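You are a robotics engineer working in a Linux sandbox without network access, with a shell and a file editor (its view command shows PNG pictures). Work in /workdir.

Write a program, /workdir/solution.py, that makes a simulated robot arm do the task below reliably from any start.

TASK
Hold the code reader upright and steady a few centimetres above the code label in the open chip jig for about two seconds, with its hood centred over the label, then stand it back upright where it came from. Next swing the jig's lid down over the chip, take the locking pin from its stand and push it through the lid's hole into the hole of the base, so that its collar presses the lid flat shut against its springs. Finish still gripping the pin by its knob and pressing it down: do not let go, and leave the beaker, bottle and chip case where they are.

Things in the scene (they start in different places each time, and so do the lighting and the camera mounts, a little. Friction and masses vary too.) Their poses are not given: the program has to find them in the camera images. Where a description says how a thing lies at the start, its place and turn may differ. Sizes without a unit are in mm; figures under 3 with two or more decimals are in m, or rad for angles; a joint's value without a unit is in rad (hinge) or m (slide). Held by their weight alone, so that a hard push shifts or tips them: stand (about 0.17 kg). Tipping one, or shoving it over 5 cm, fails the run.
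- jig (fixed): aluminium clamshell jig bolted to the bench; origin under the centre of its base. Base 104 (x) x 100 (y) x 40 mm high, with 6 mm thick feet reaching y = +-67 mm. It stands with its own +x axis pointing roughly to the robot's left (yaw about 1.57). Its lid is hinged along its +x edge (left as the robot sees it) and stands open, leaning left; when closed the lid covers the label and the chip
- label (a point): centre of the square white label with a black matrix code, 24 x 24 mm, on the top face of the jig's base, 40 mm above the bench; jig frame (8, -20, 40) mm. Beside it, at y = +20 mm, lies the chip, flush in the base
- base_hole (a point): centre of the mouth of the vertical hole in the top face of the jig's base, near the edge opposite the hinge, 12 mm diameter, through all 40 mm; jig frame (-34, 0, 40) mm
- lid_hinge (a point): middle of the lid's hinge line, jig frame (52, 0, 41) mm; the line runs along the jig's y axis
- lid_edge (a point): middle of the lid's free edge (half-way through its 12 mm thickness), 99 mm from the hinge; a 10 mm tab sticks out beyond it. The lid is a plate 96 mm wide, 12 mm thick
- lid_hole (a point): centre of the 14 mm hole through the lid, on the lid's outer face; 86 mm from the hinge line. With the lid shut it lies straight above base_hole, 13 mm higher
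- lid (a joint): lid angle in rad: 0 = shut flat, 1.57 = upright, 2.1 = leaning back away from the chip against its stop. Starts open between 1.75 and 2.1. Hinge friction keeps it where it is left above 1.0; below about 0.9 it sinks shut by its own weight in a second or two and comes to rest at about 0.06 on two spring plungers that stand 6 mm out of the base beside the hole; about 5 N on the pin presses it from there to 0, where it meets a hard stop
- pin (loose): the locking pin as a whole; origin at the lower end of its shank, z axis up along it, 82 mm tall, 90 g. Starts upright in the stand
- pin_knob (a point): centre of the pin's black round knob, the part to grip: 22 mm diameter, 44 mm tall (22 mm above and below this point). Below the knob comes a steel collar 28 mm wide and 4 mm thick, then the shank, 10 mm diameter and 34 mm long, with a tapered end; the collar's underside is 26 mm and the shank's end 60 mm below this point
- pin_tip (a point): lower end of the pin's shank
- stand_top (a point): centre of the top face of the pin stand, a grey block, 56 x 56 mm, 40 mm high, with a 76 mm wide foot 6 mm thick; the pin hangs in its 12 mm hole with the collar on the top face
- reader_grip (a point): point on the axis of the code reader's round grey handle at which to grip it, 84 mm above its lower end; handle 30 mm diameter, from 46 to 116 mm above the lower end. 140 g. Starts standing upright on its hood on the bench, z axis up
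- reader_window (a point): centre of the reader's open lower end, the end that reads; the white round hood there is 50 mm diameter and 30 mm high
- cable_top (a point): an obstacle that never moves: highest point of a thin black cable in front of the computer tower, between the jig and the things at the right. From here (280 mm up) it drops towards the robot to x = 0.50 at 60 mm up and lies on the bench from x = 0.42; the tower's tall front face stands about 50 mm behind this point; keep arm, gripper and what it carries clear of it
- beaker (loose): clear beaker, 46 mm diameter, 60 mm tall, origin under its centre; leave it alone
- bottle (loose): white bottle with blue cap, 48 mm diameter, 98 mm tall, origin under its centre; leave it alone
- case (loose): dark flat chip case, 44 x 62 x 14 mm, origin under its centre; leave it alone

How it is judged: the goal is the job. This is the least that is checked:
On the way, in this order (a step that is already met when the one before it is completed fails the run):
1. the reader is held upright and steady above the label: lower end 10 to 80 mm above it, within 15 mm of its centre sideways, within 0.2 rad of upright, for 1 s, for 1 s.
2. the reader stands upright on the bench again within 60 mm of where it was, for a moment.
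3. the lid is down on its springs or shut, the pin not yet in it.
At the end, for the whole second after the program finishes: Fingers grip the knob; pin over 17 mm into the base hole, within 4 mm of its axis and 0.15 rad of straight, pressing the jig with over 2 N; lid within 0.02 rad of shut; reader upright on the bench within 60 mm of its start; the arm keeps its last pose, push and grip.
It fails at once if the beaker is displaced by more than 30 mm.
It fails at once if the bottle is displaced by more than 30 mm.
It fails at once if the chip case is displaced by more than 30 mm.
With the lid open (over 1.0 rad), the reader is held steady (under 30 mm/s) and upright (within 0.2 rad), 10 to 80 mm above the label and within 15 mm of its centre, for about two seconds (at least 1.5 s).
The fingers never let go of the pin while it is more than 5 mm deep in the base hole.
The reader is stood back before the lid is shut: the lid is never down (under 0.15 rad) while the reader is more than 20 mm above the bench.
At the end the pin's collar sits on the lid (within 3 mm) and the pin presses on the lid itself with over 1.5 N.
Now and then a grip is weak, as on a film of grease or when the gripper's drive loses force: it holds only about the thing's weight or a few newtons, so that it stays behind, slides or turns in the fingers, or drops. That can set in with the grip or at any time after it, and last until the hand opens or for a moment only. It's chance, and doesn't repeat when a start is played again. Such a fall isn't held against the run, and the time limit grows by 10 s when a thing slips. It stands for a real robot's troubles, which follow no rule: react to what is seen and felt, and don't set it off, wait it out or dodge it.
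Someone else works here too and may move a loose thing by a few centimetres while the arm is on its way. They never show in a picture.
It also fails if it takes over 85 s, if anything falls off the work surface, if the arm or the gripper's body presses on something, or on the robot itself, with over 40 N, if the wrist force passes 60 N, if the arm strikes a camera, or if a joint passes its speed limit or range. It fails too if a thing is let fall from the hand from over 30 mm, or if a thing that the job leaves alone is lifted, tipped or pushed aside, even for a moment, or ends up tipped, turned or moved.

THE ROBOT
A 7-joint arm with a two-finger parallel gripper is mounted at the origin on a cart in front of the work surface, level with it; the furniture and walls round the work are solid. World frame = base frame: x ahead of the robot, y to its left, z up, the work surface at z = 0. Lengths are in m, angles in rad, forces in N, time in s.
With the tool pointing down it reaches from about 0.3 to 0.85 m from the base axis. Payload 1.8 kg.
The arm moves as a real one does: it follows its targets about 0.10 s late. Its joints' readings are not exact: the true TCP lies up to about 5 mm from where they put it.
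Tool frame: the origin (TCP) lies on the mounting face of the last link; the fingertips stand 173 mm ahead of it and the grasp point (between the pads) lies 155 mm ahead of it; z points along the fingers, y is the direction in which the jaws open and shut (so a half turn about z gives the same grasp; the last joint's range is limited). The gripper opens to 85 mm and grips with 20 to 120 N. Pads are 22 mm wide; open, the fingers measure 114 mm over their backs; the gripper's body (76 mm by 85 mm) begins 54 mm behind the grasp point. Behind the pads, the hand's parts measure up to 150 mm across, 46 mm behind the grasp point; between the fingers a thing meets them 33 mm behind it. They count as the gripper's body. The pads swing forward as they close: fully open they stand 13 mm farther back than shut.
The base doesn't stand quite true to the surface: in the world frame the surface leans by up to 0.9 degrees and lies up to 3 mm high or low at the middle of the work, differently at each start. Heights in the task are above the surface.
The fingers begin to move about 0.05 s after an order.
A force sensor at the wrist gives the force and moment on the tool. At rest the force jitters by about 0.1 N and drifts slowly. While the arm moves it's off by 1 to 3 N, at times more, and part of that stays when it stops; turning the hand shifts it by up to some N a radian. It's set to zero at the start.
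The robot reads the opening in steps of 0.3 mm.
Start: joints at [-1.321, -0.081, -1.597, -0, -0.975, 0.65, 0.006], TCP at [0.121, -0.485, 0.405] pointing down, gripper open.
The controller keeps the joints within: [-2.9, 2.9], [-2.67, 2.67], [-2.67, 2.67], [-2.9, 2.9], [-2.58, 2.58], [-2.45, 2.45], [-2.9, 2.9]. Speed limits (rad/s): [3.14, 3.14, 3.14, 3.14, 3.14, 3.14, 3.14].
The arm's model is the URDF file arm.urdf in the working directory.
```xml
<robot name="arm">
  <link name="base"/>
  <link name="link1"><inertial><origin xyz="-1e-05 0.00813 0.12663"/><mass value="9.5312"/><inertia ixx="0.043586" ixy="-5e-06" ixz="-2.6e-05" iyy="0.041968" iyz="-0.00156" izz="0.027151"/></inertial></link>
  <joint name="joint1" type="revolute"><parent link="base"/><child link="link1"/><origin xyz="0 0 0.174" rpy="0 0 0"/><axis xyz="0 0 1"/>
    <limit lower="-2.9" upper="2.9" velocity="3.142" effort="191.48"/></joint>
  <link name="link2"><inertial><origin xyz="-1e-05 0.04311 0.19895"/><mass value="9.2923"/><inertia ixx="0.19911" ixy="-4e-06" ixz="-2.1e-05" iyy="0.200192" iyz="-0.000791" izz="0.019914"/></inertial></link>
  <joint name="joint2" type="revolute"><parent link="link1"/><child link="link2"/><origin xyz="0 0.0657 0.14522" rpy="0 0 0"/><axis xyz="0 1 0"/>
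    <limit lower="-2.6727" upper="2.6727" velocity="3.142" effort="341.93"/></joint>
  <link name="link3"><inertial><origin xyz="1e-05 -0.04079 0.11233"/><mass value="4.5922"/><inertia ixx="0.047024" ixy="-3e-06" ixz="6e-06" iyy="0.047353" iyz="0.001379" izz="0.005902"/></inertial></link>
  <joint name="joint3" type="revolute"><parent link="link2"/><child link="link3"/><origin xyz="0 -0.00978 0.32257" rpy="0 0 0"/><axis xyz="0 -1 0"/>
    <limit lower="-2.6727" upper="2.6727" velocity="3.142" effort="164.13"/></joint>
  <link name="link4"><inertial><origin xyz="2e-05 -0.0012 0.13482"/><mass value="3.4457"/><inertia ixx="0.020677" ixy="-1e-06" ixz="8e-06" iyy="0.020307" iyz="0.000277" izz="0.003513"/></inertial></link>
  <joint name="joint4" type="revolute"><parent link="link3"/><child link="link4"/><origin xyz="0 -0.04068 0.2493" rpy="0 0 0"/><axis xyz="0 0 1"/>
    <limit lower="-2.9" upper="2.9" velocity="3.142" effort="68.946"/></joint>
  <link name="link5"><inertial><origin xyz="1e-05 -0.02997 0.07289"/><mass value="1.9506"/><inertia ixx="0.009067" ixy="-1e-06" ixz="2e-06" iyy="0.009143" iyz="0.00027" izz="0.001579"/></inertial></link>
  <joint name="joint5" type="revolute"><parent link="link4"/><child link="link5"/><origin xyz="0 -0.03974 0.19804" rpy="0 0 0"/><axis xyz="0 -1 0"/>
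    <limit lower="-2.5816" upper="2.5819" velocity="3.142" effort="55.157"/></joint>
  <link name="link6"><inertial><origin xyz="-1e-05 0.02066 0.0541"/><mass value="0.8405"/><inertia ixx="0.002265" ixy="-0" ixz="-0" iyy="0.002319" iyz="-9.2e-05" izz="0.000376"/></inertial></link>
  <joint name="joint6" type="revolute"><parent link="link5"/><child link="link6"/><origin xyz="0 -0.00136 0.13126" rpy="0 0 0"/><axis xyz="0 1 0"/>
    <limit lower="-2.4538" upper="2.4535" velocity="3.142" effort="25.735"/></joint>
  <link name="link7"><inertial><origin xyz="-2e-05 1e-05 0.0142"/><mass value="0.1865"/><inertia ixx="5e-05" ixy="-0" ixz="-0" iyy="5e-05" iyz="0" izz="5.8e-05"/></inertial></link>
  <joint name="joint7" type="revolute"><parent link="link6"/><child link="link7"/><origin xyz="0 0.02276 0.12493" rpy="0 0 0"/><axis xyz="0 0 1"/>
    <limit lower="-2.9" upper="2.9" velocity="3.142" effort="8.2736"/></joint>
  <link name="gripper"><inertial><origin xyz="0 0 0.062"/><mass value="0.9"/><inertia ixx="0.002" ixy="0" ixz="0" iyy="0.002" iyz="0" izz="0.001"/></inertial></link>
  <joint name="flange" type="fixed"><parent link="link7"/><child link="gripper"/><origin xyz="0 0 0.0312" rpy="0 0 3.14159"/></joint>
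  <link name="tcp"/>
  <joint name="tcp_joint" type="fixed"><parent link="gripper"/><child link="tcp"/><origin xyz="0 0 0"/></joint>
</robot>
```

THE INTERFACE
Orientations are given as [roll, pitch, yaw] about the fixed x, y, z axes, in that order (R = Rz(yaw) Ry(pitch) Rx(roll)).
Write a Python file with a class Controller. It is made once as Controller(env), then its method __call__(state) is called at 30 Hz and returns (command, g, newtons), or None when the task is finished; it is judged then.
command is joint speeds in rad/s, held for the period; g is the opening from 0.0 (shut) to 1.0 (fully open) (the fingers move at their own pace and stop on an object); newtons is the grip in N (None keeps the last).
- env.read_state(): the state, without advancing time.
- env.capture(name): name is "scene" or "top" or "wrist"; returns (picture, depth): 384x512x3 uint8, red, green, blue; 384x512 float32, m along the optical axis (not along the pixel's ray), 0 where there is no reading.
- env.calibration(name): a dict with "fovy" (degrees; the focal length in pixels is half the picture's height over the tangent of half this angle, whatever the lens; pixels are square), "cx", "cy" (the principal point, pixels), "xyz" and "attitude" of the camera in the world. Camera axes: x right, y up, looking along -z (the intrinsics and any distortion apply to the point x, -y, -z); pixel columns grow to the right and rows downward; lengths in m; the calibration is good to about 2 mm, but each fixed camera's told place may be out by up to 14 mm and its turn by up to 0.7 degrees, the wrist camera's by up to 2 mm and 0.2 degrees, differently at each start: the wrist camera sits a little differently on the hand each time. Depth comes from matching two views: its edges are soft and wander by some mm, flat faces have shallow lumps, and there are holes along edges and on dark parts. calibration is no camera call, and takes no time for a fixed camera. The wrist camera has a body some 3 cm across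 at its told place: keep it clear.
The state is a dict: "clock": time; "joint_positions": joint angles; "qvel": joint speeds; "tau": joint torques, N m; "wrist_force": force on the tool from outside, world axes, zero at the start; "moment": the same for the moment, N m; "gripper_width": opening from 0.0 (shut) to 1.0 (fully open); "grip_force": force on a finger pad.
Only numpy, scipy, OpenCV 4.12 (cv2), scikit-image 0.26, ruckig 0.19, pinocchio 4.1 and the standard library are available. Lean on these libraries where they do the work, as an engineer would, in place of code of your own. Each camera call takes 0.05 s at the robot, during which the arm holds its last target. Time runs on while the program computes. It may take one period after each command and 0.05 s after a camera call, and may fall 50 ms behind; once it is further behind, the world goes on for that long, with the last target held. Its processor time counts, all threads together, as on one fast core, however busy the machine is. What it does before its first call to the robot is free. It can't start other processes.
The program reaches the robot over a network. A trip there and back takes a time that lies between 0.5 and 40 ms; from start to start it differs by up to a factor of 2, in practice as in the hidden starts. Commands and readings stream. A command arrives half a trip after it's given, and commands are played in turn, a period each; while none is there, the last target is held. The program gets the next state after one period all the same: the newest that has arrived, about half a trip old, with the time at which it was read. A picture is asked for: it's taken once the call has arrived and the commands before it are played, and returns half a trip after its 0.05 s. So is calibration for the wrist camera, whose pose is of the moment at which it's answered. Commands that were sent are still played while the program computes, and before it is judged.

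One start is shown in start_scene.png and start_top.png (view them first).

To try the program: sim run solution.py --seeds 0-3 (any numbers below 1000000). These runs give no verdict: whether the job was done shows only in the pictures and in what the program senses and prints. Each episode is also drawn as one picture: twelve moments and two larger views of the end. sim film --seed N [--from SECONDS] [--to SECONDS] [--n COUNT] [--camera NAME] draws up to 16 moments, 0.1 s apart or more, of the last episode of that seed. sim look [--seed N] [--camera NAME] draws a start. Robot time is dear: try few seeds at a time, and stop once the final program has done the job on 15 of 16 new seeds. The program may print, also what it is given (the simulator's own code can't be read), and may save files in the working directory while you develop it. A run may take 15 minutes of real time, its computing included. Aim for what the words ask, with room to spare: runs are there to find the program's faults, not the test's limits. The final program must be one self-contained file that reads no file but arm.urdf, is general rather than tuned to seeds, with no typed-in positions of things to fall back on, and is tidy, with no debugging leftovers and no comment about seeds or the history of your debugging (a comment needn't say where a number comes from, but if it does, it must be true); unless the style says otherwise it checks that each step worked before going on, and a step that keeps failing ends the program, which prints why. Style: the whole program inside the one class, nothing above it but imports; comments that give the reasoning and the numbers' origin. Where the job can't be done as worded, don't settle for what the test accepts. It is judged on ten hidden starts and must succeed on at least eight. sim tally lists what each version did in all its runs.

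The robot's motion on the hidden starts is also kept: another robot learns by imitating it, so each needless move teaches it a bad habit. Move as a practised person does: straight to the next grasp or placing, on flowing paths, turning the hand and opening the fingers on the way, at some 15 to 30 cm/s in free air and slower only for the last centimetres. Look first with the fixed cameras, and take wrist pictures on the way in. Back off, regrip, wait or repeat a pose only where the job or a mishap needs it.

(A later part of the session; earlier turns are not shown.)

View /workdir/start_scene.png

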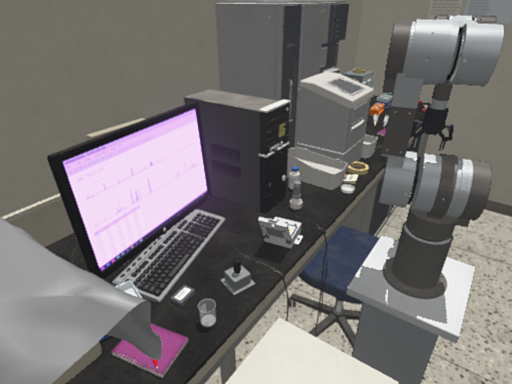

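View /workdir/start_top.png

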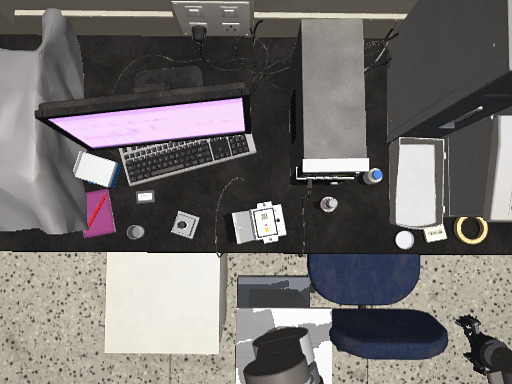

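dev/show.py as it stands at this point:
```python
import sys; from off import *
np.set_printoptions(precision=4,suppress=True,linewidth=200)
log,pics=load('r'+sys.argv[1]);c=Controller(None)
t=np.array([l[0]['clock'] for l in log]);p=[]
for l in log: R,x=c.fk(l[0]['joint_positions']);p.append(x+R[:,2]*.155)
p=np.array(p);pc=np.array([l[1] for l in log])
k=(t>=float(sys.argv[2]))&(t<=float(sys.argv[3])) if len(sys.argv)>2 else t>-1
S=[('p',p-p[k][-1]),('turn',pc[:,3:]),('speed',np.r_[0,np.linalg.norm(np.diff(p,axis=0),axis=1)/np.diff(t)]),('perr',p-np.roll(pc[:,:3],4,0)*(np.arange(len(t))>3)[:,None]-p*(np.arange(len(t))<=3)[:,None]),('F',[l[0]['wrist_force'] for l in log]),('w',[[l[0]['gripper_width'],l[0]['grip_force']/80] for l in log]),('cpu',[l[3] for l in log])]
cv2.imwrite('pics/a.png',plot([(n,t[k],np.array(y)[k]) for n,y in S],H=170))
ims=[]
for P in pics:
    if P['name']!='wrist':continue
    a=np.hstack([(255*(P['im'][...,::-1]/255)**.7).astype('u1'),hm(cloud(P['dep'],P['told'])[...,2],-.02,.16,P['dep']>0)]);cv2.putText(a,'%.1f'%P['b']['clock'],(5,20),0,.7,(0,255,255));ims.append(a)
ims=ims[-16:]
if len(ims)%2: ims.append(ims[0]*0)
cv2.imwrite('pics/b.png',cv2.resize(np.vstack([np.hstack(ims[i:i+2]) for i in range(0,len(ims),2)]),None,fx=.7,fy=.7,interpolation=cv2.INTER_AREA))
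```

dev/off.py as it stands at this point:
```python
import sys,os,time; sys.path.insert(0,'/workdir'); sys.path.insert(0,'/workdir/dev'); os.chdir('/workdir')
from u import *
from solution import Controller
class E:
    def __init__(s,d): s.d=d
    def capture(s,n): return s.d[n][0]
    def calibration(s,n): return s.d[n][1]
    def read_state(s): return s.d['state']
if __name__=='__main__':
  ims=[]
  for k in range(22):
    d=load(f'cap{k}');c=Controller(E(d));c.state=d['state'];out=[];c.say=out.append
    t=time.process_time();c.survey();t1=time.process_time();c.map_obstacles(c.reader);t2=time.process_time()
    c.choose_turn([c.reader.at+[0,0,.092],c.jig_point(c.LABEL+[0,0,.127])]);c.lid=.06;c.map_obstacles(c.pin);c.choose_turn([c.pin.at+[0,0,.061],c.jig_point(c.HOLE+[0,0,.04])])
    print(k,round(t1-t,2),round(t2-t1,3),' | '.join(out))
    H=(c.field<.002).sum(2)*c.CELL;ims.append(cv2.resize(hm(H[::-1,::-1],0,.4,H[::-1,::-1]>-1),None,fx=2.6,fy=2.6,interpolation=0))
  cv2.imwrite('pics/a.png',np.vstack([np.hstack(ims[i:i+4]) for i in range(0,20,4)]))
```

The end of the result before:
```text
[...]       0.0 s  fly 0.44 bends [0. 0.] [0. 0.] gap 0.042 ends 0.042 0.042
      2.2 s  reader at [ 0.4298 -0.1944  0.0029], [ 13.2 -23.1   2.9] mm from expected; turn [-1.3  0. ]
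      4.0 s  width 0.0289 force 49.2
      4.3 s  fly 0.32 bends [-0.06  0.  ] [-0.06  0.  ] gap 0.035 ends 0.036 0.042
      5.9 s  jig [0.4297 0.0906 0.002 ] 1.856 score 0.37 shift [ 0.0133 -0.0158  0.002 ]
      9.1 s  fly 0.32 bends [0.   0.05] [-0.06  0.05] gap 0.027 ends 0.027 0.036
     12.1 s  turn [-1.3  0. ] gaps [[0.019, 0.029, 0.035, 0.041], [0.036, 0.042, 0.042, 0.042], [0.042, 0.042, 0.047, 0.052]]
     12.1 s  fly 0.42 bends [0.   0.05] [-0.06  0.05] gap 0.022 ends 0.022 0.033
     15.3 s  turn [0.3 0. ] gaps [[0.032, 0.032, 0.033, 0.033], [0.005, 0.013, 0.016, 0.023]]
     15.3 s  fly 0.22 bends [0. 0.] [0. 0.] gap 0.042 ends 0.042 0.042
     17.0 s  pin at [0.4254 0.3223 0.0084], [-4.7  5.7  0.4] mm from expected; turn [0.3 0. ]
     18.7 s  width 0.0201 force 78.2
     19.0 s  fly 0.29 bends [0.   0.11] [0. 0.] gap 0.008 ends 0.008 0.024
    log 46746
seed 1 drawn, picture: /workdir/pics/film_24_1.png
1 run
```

```bash
cd /workdir; python3 dev/show.py 46746
```

View /workdir/pics/a.png

View /workdir/pics/b.png

View /workdir/pics/film_24_1.png

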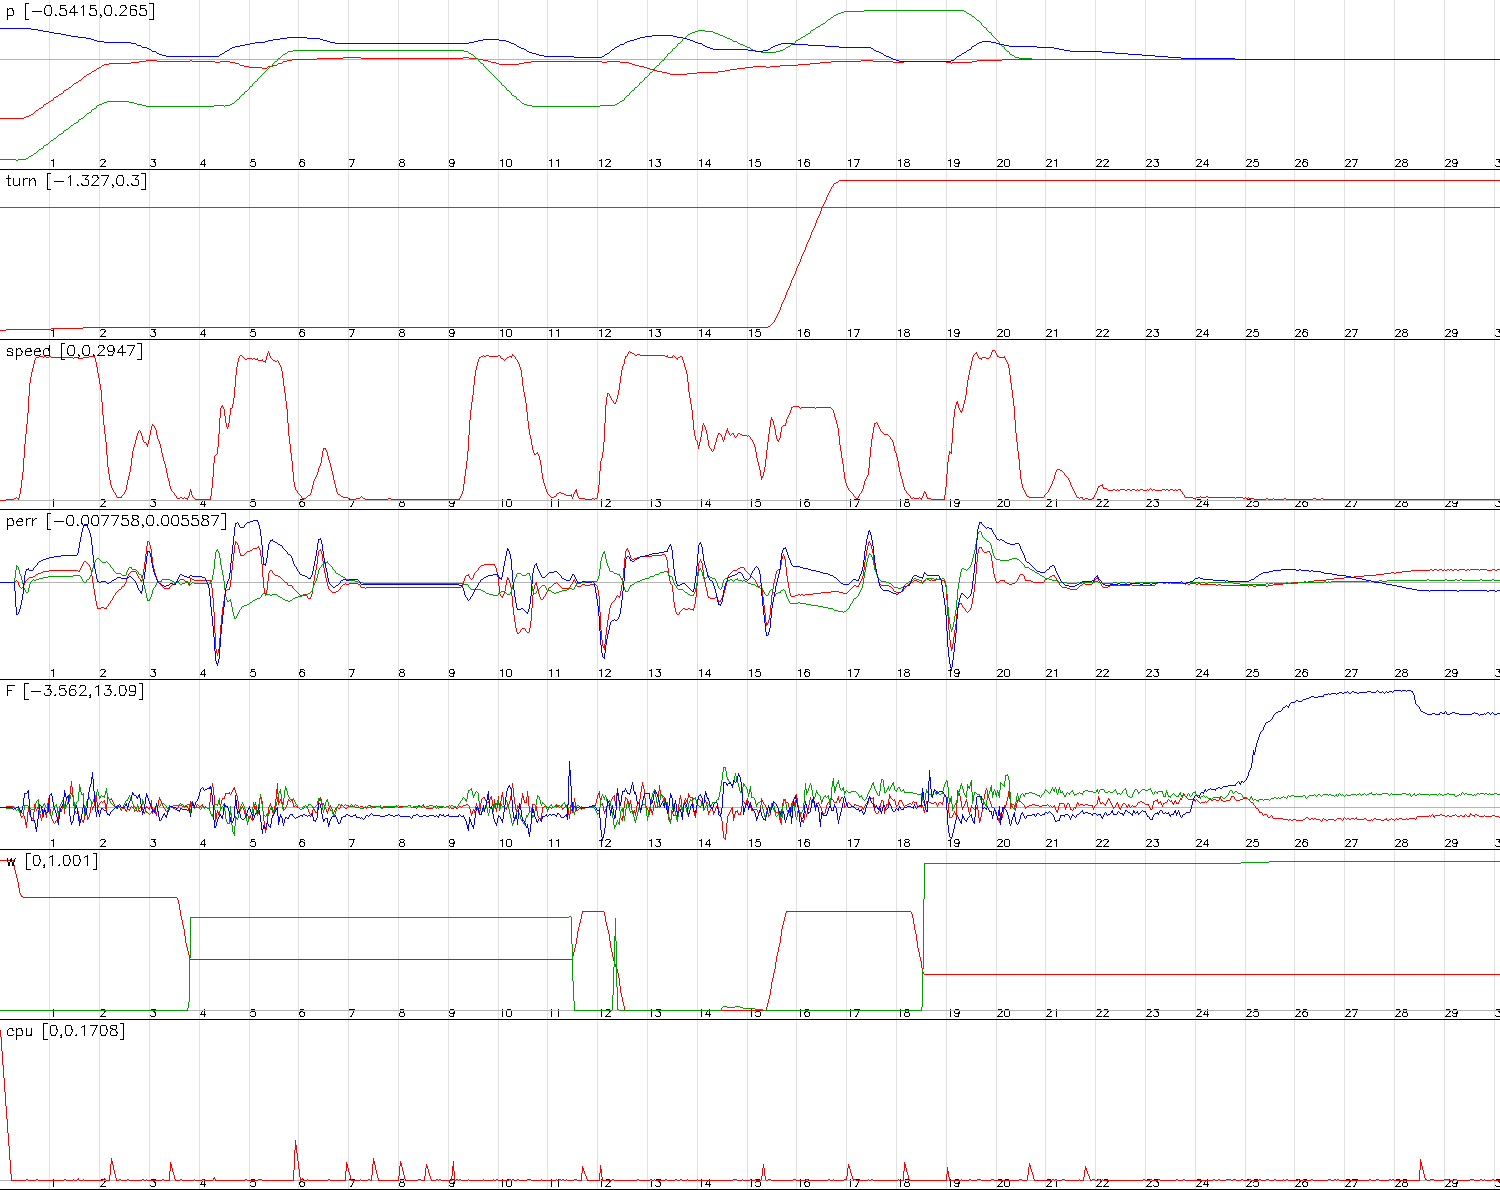

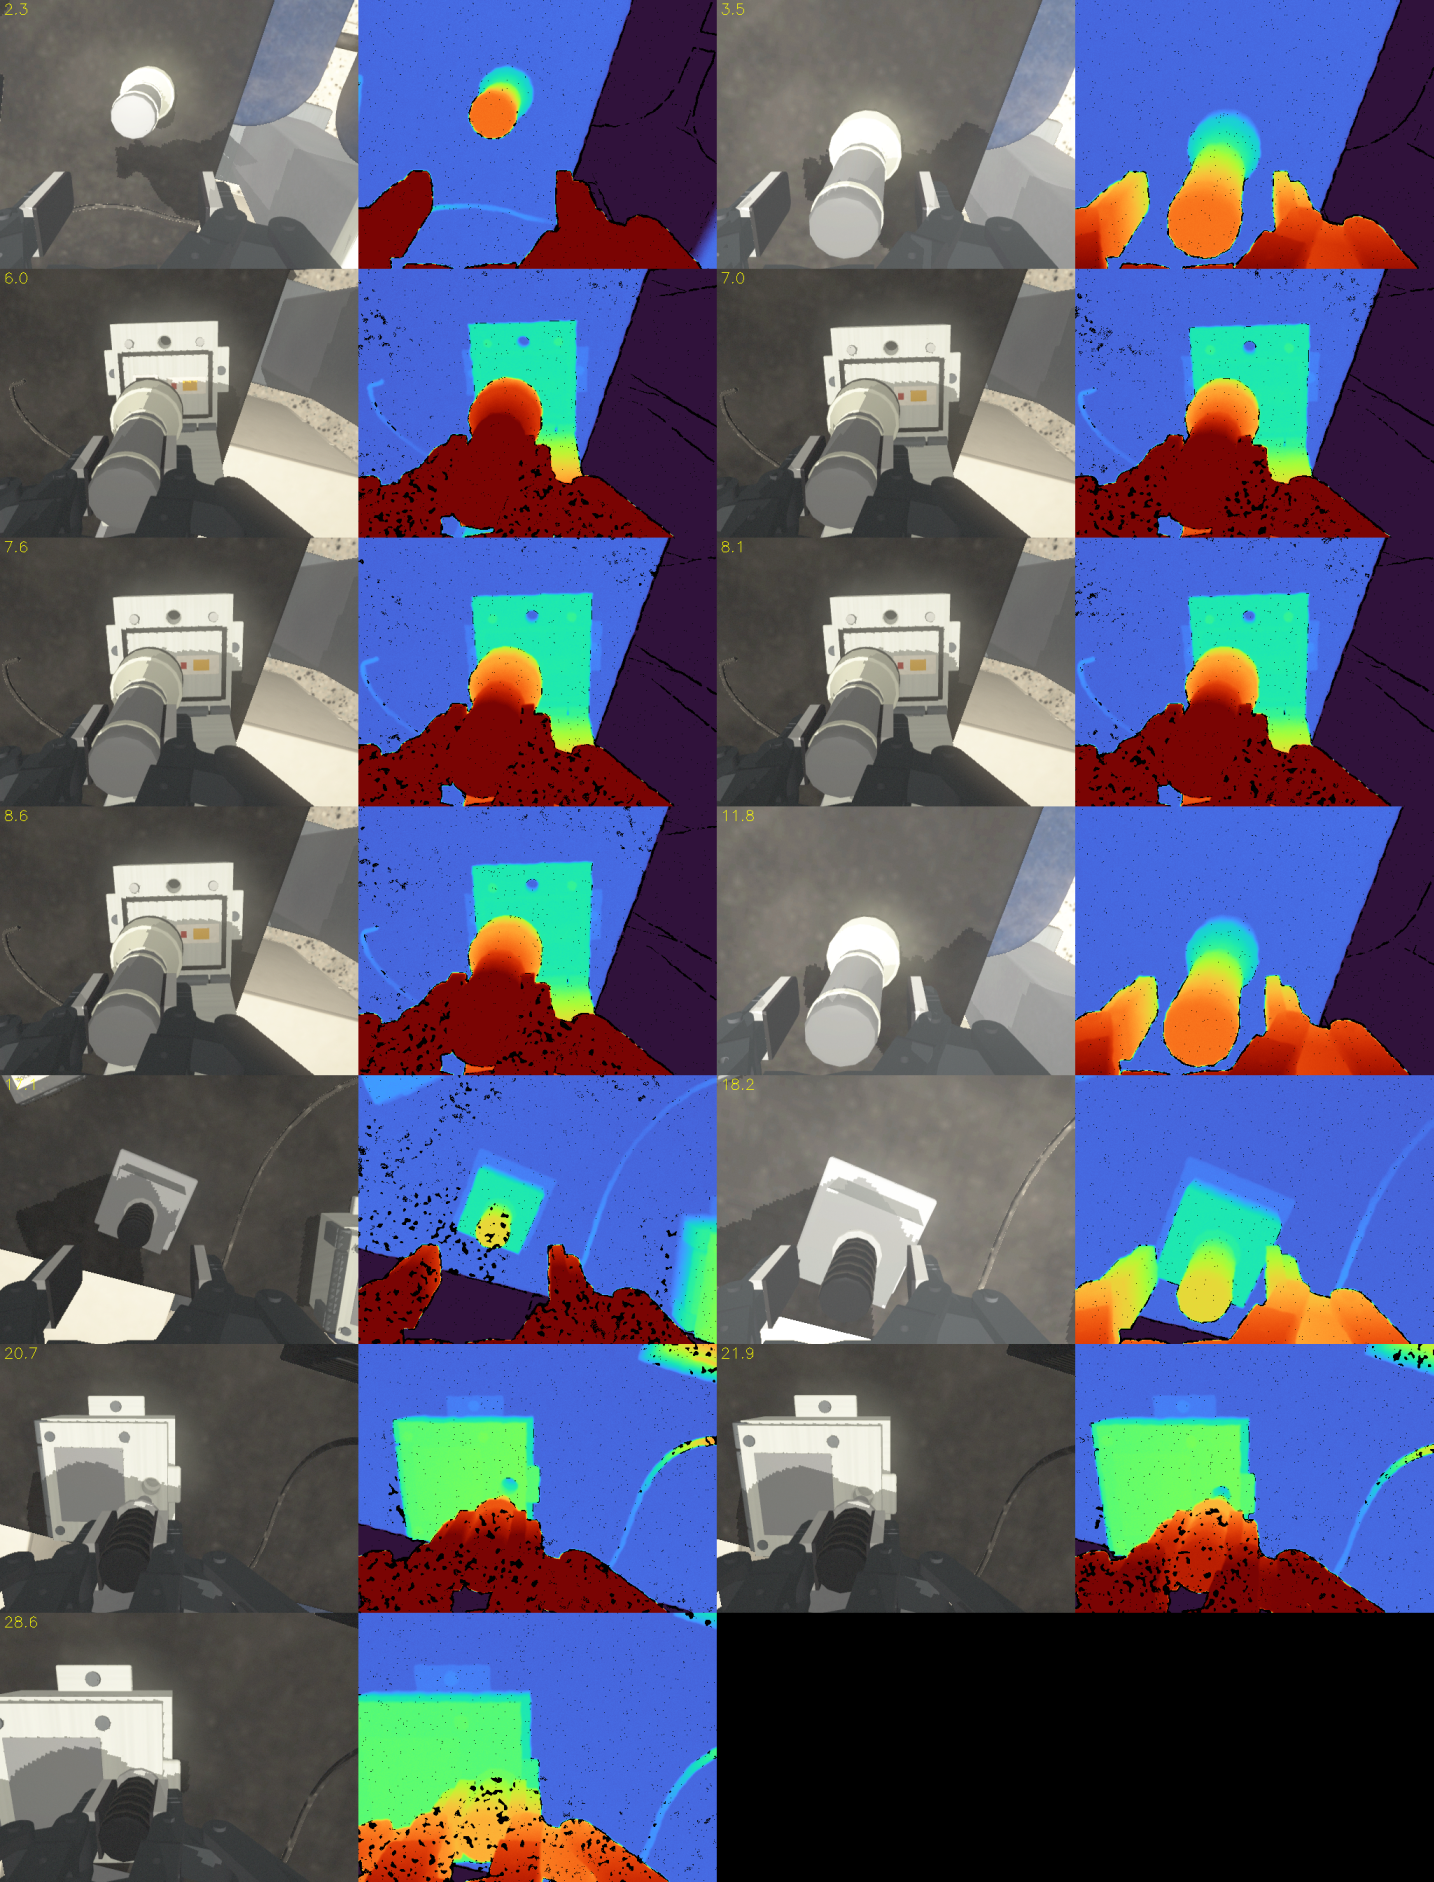

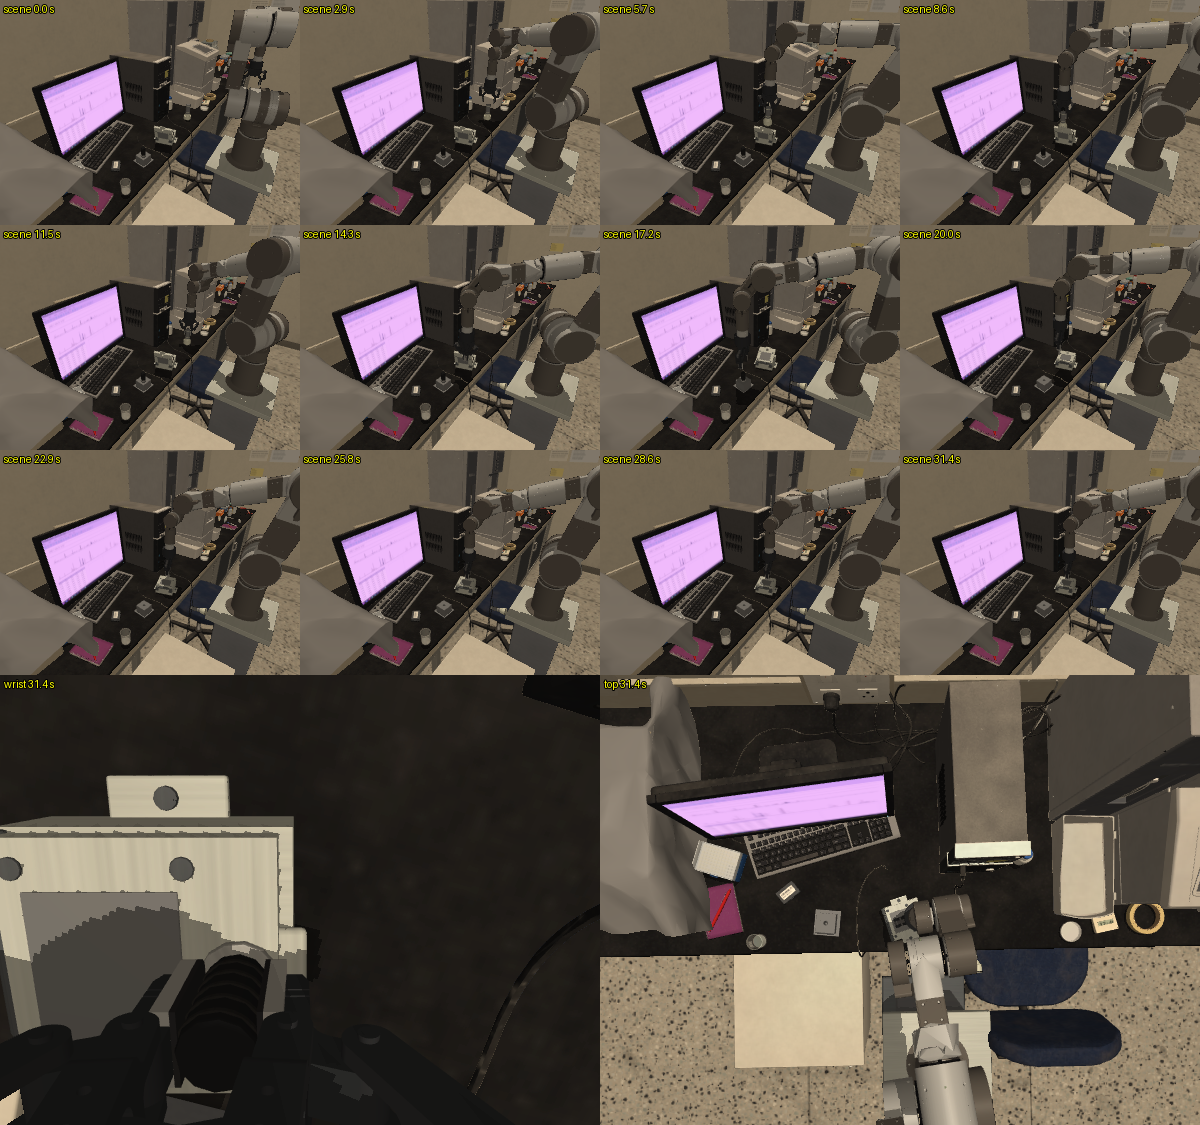

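```bash
cd /workdir; cat > dev/v6.py <<'E'
from off import *
np.set_printoptions(precision=4,suppress=True,linewidth=200)
log,pics=load('r46746');c=Controller(None)
V=[c.make_view(P['im'],P['dep'],P['told'],P['b']['joint_positions']) for P in pics]
out=[]
def prof(v,o,th):
    Q=v.cloud[v.sound]-o;r=np.hypot(Q[:,0],Q[:,1]);k=(r<.04)&(Q[:,2]<.13)&(Q[:,2]>-.005)
    im=np.full((840,300,3),255,'u1');im[::60]=210;im[:,::60]=210
    im[(780-Q[k,2]*6000).astype(int).clip(0,839),(r[k]*6000).astype(int)]=0
    cv2.polylines(im,[np.c_[th.outline[:,0]*6000,780-th.outline[:,1]*6000].astype('i4')],False,(0,0,255));return im
out.append(prof(V[2],np.array([0.4298,-0.1944,0.0029]),c.reader))
for i in(4,):
    R,p=V[i].hand;out.append(prof(V[i],p+R@(pics[i]['offset']+[0,0,.155]),c.reader))
out.append(prof(V[10],np.array([0.4254,0.3223,0.0084]),c.pin))
for i in(11,12):
    R,p=V[i].hand;out.append(prof(V[i],p+R@(pics[i]['offset']+[0,0,.155]),c.pin))
cv2.imwrite('pics/a.png',np.hstack(out))
ims=[]
for i in(11,12):
    v=V[i];c.jig,c.jig_yaw=pics[i]['jig'],float(pics[i]['jig_yaw'])
    al,ac=np.mgrid[-.005:.125:.0002,-.06:.06:.0002];W=c.jig_point(c.lid_point(al,ac,.012,.06))
    s=(W-v.eye)@v.R;px=(s[...,:2]/s[...,2:]*v.focal+v.centre).astype('f4')
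    L=c.in_jig(v.cloud)-c.HINGE;h=L[...,0]*np.sin(.06)+L[...,2]*np.cos(.06)-.012
    a=cv2.remap(pics[i]['im'][...,::-1],px,None,cv2.INTER_CUBIC);b=cv2.remap(hm(h,-.01,.005,v.depth>0),px,None,0)
    for x in(a,b): cv2.circle(x,(300,455),35,(0,0,255));cv2.rectangle(x,(60,25),(540,520),(0,0,255))
    ims.append(np.hstack([a,b,cv2.resize(pics[i]['im'][170:300,140:260,::-1],(600,650),interpolation=cv2.INTER_CUBIC)[:a.shape[0]]]))
cv2.imwrite('pics/b.png',np.vstack(ims))
for i in (11,12,13):
    R,p=V[i].hand;print(c.in_jig(p+R@(pics[i]['offset']+[0,0,.155])))
v=V[13];Q=v.cloud[v.sound];k=(Q[:,1]<0)&(v.height[v.sound]>.012)
for x in np.arange(.42,.54,.01):
    kk=k&(abs(Q[:,0]-x)<.005)
    if kk.any():print(round(x,2),np.median(Q[kk],0))
E
python3 dev/v6.py
```

View /workdir/pics/a.png

View /workdir/pics/b.png

```text
[-0.0329 -0.0005  0.0864]
[-0.0339  0.0002  0.0621]
[-0.0344 -0.      0.02  ]
0.42 [ 0.4222 -0.0618  0.0148]
0.43 [ 0.4319 -0.0612  0.0148]
0.44 [ 0.4402 -0.0598  0.0167]
0.45 [ 0.4506 -0.0585  0.0197]
0.46 [ 0.46   -0.0572  0.0236]
0.47 [ 0.47   -0.0556  0.0295]
0.48 [ 0.4806 -0.0536  0.0375]
0.49 [ 0.4899 -0.0524  0.0463]
0.5 [ 0.4951 -0.0512  0.0514]
```

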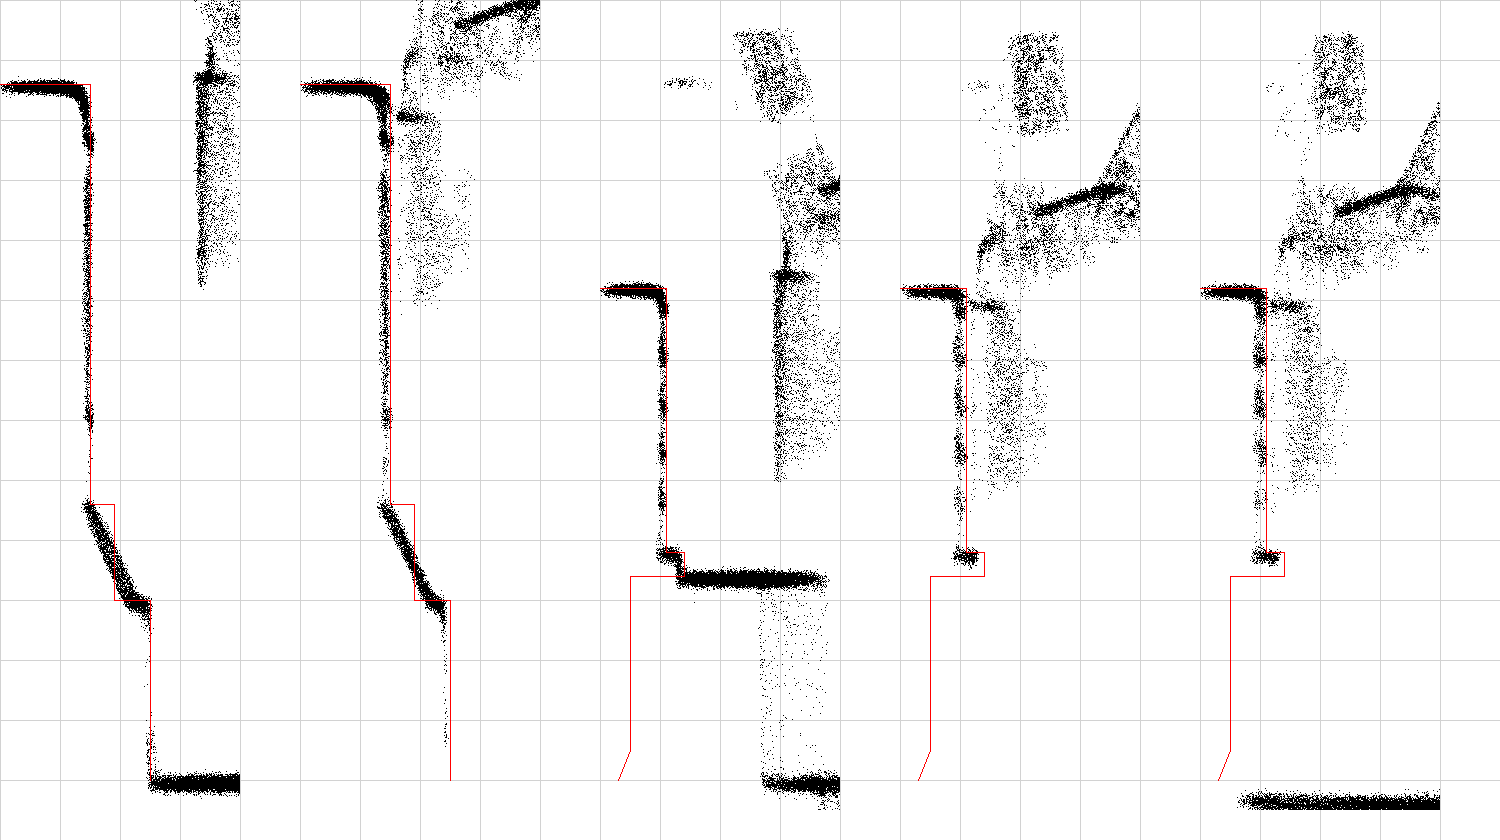

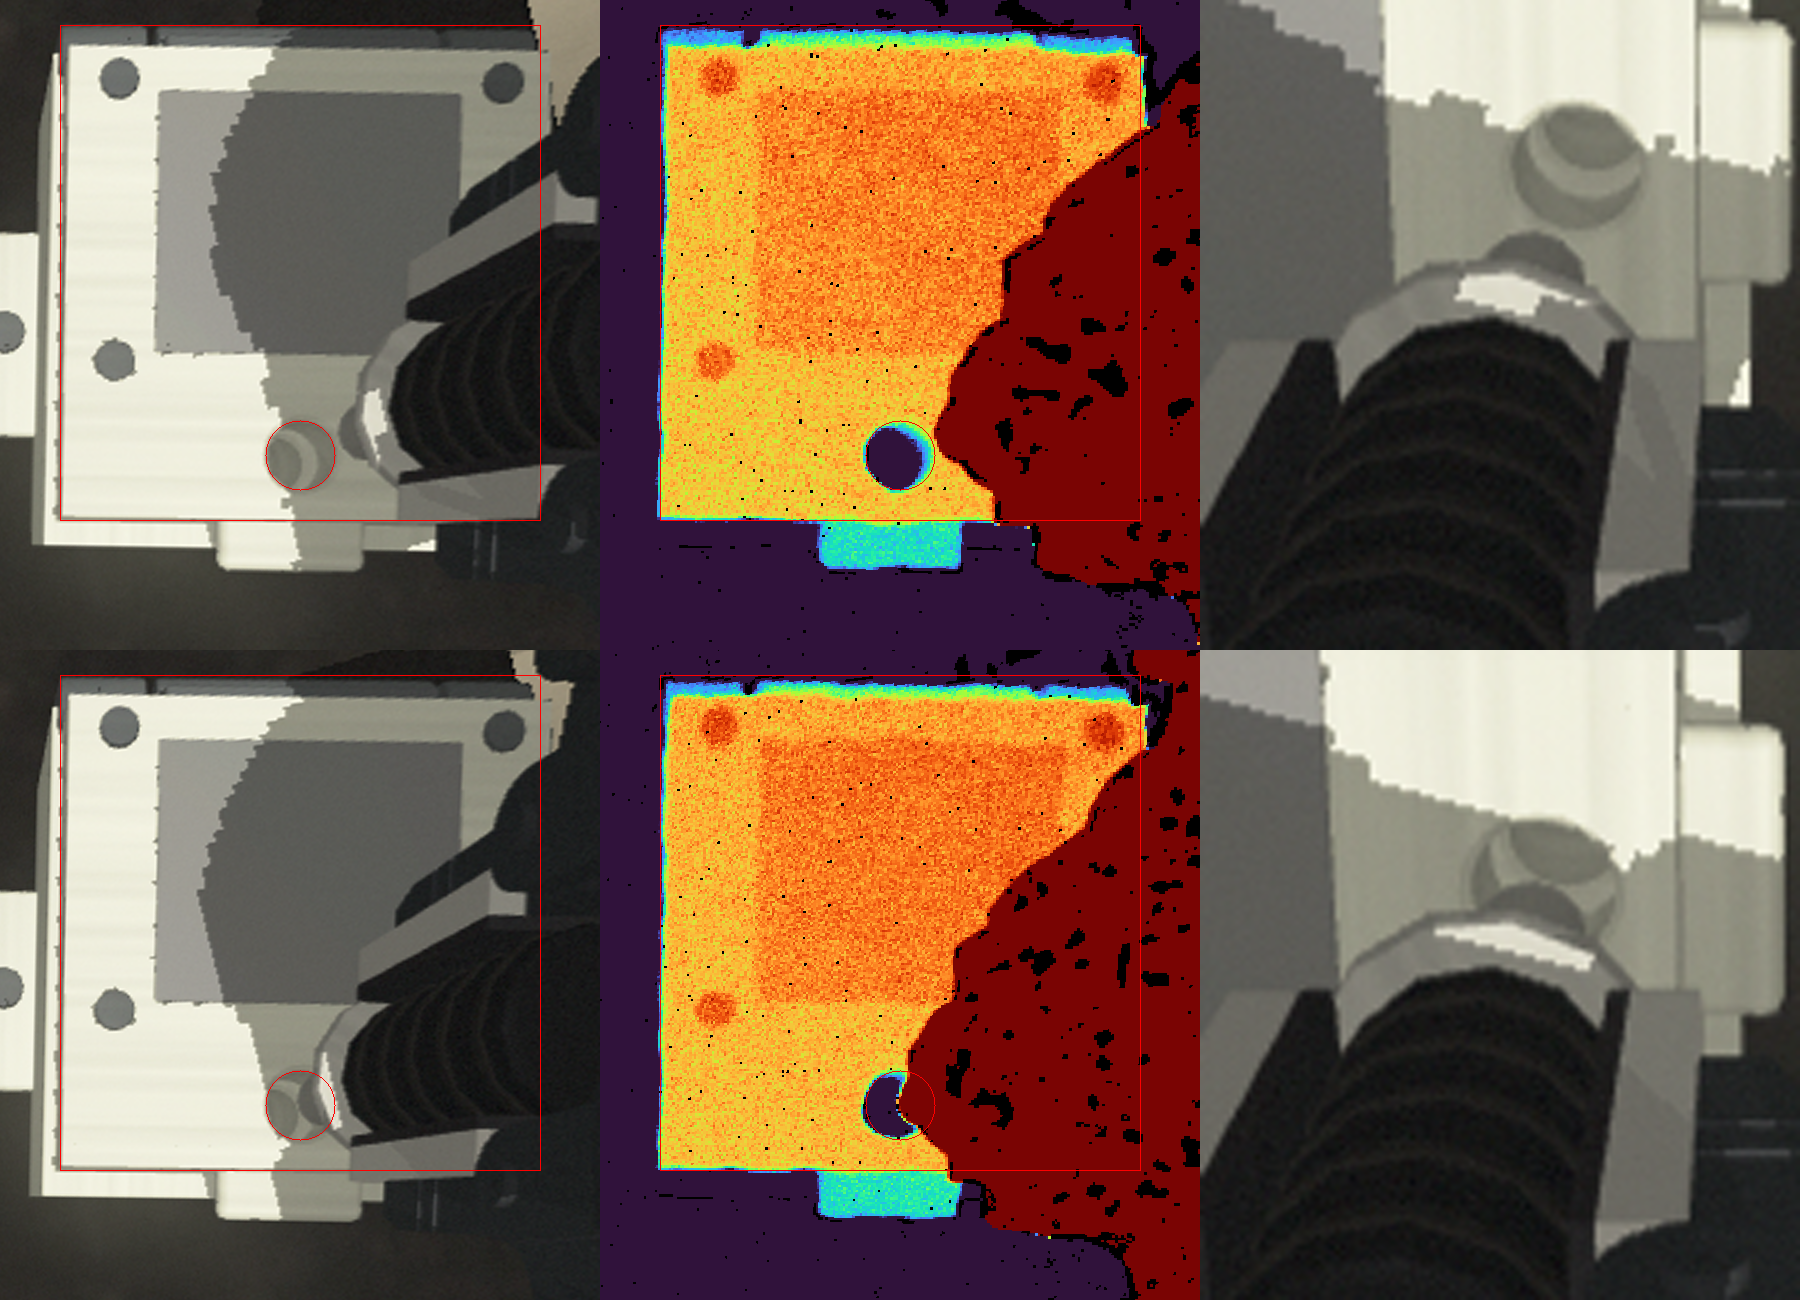

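```bash
cd /workdir; cat > dev/v7.py <<'E'
from off import *
np.set_printoptions(precision=4,suppress=True,linewidth=200)
log,pics=load('r46746');c=Controller(None)
t=np.array([l[0]['clock'] for l in log]);q=np.array([l[0]['joint_positions'] for l in log]);qc=[];x=c.q
for l in log: x=c.ik(l[1],x,3)[0];qc.append(x)
qc=np.array(qc);S=[]
tau=np.array([l[0]['tau'] for l in log])
import pinocchio as pin
g=np.array([pin.computeGeneralizedGravity(c.model,c.data,a).copy() for a in q])
k=(t>11)&(t<22)
for j in(0,1,2,4):
    S.append((f'j{j+1} err(red) v/30(green) tau/1000(blue)',t[k],np.c_[q[:,j]-np.roll(qc[:,j],4),np.roll(np.gradient(qc[:,j]),4),(tau-g)[:,j]/1000][k]))
cv2.imwrite('pics/a.png',plot(S,H=260))
E
python3 dev/v7.py
```

View /workdir/pics/a.png

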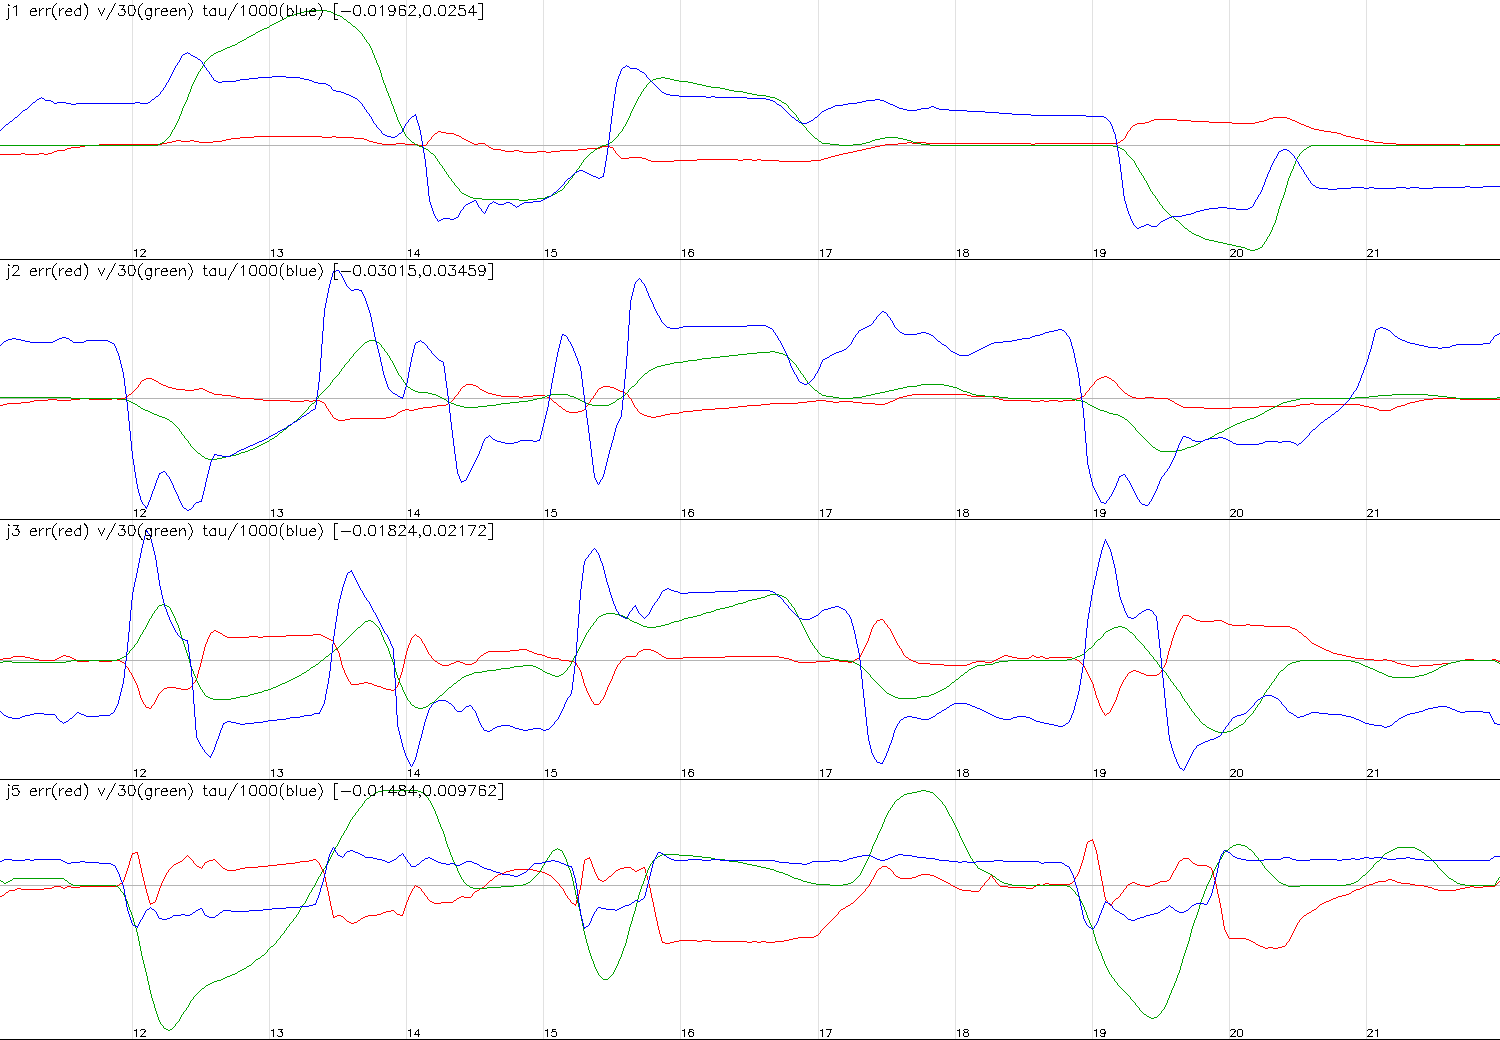

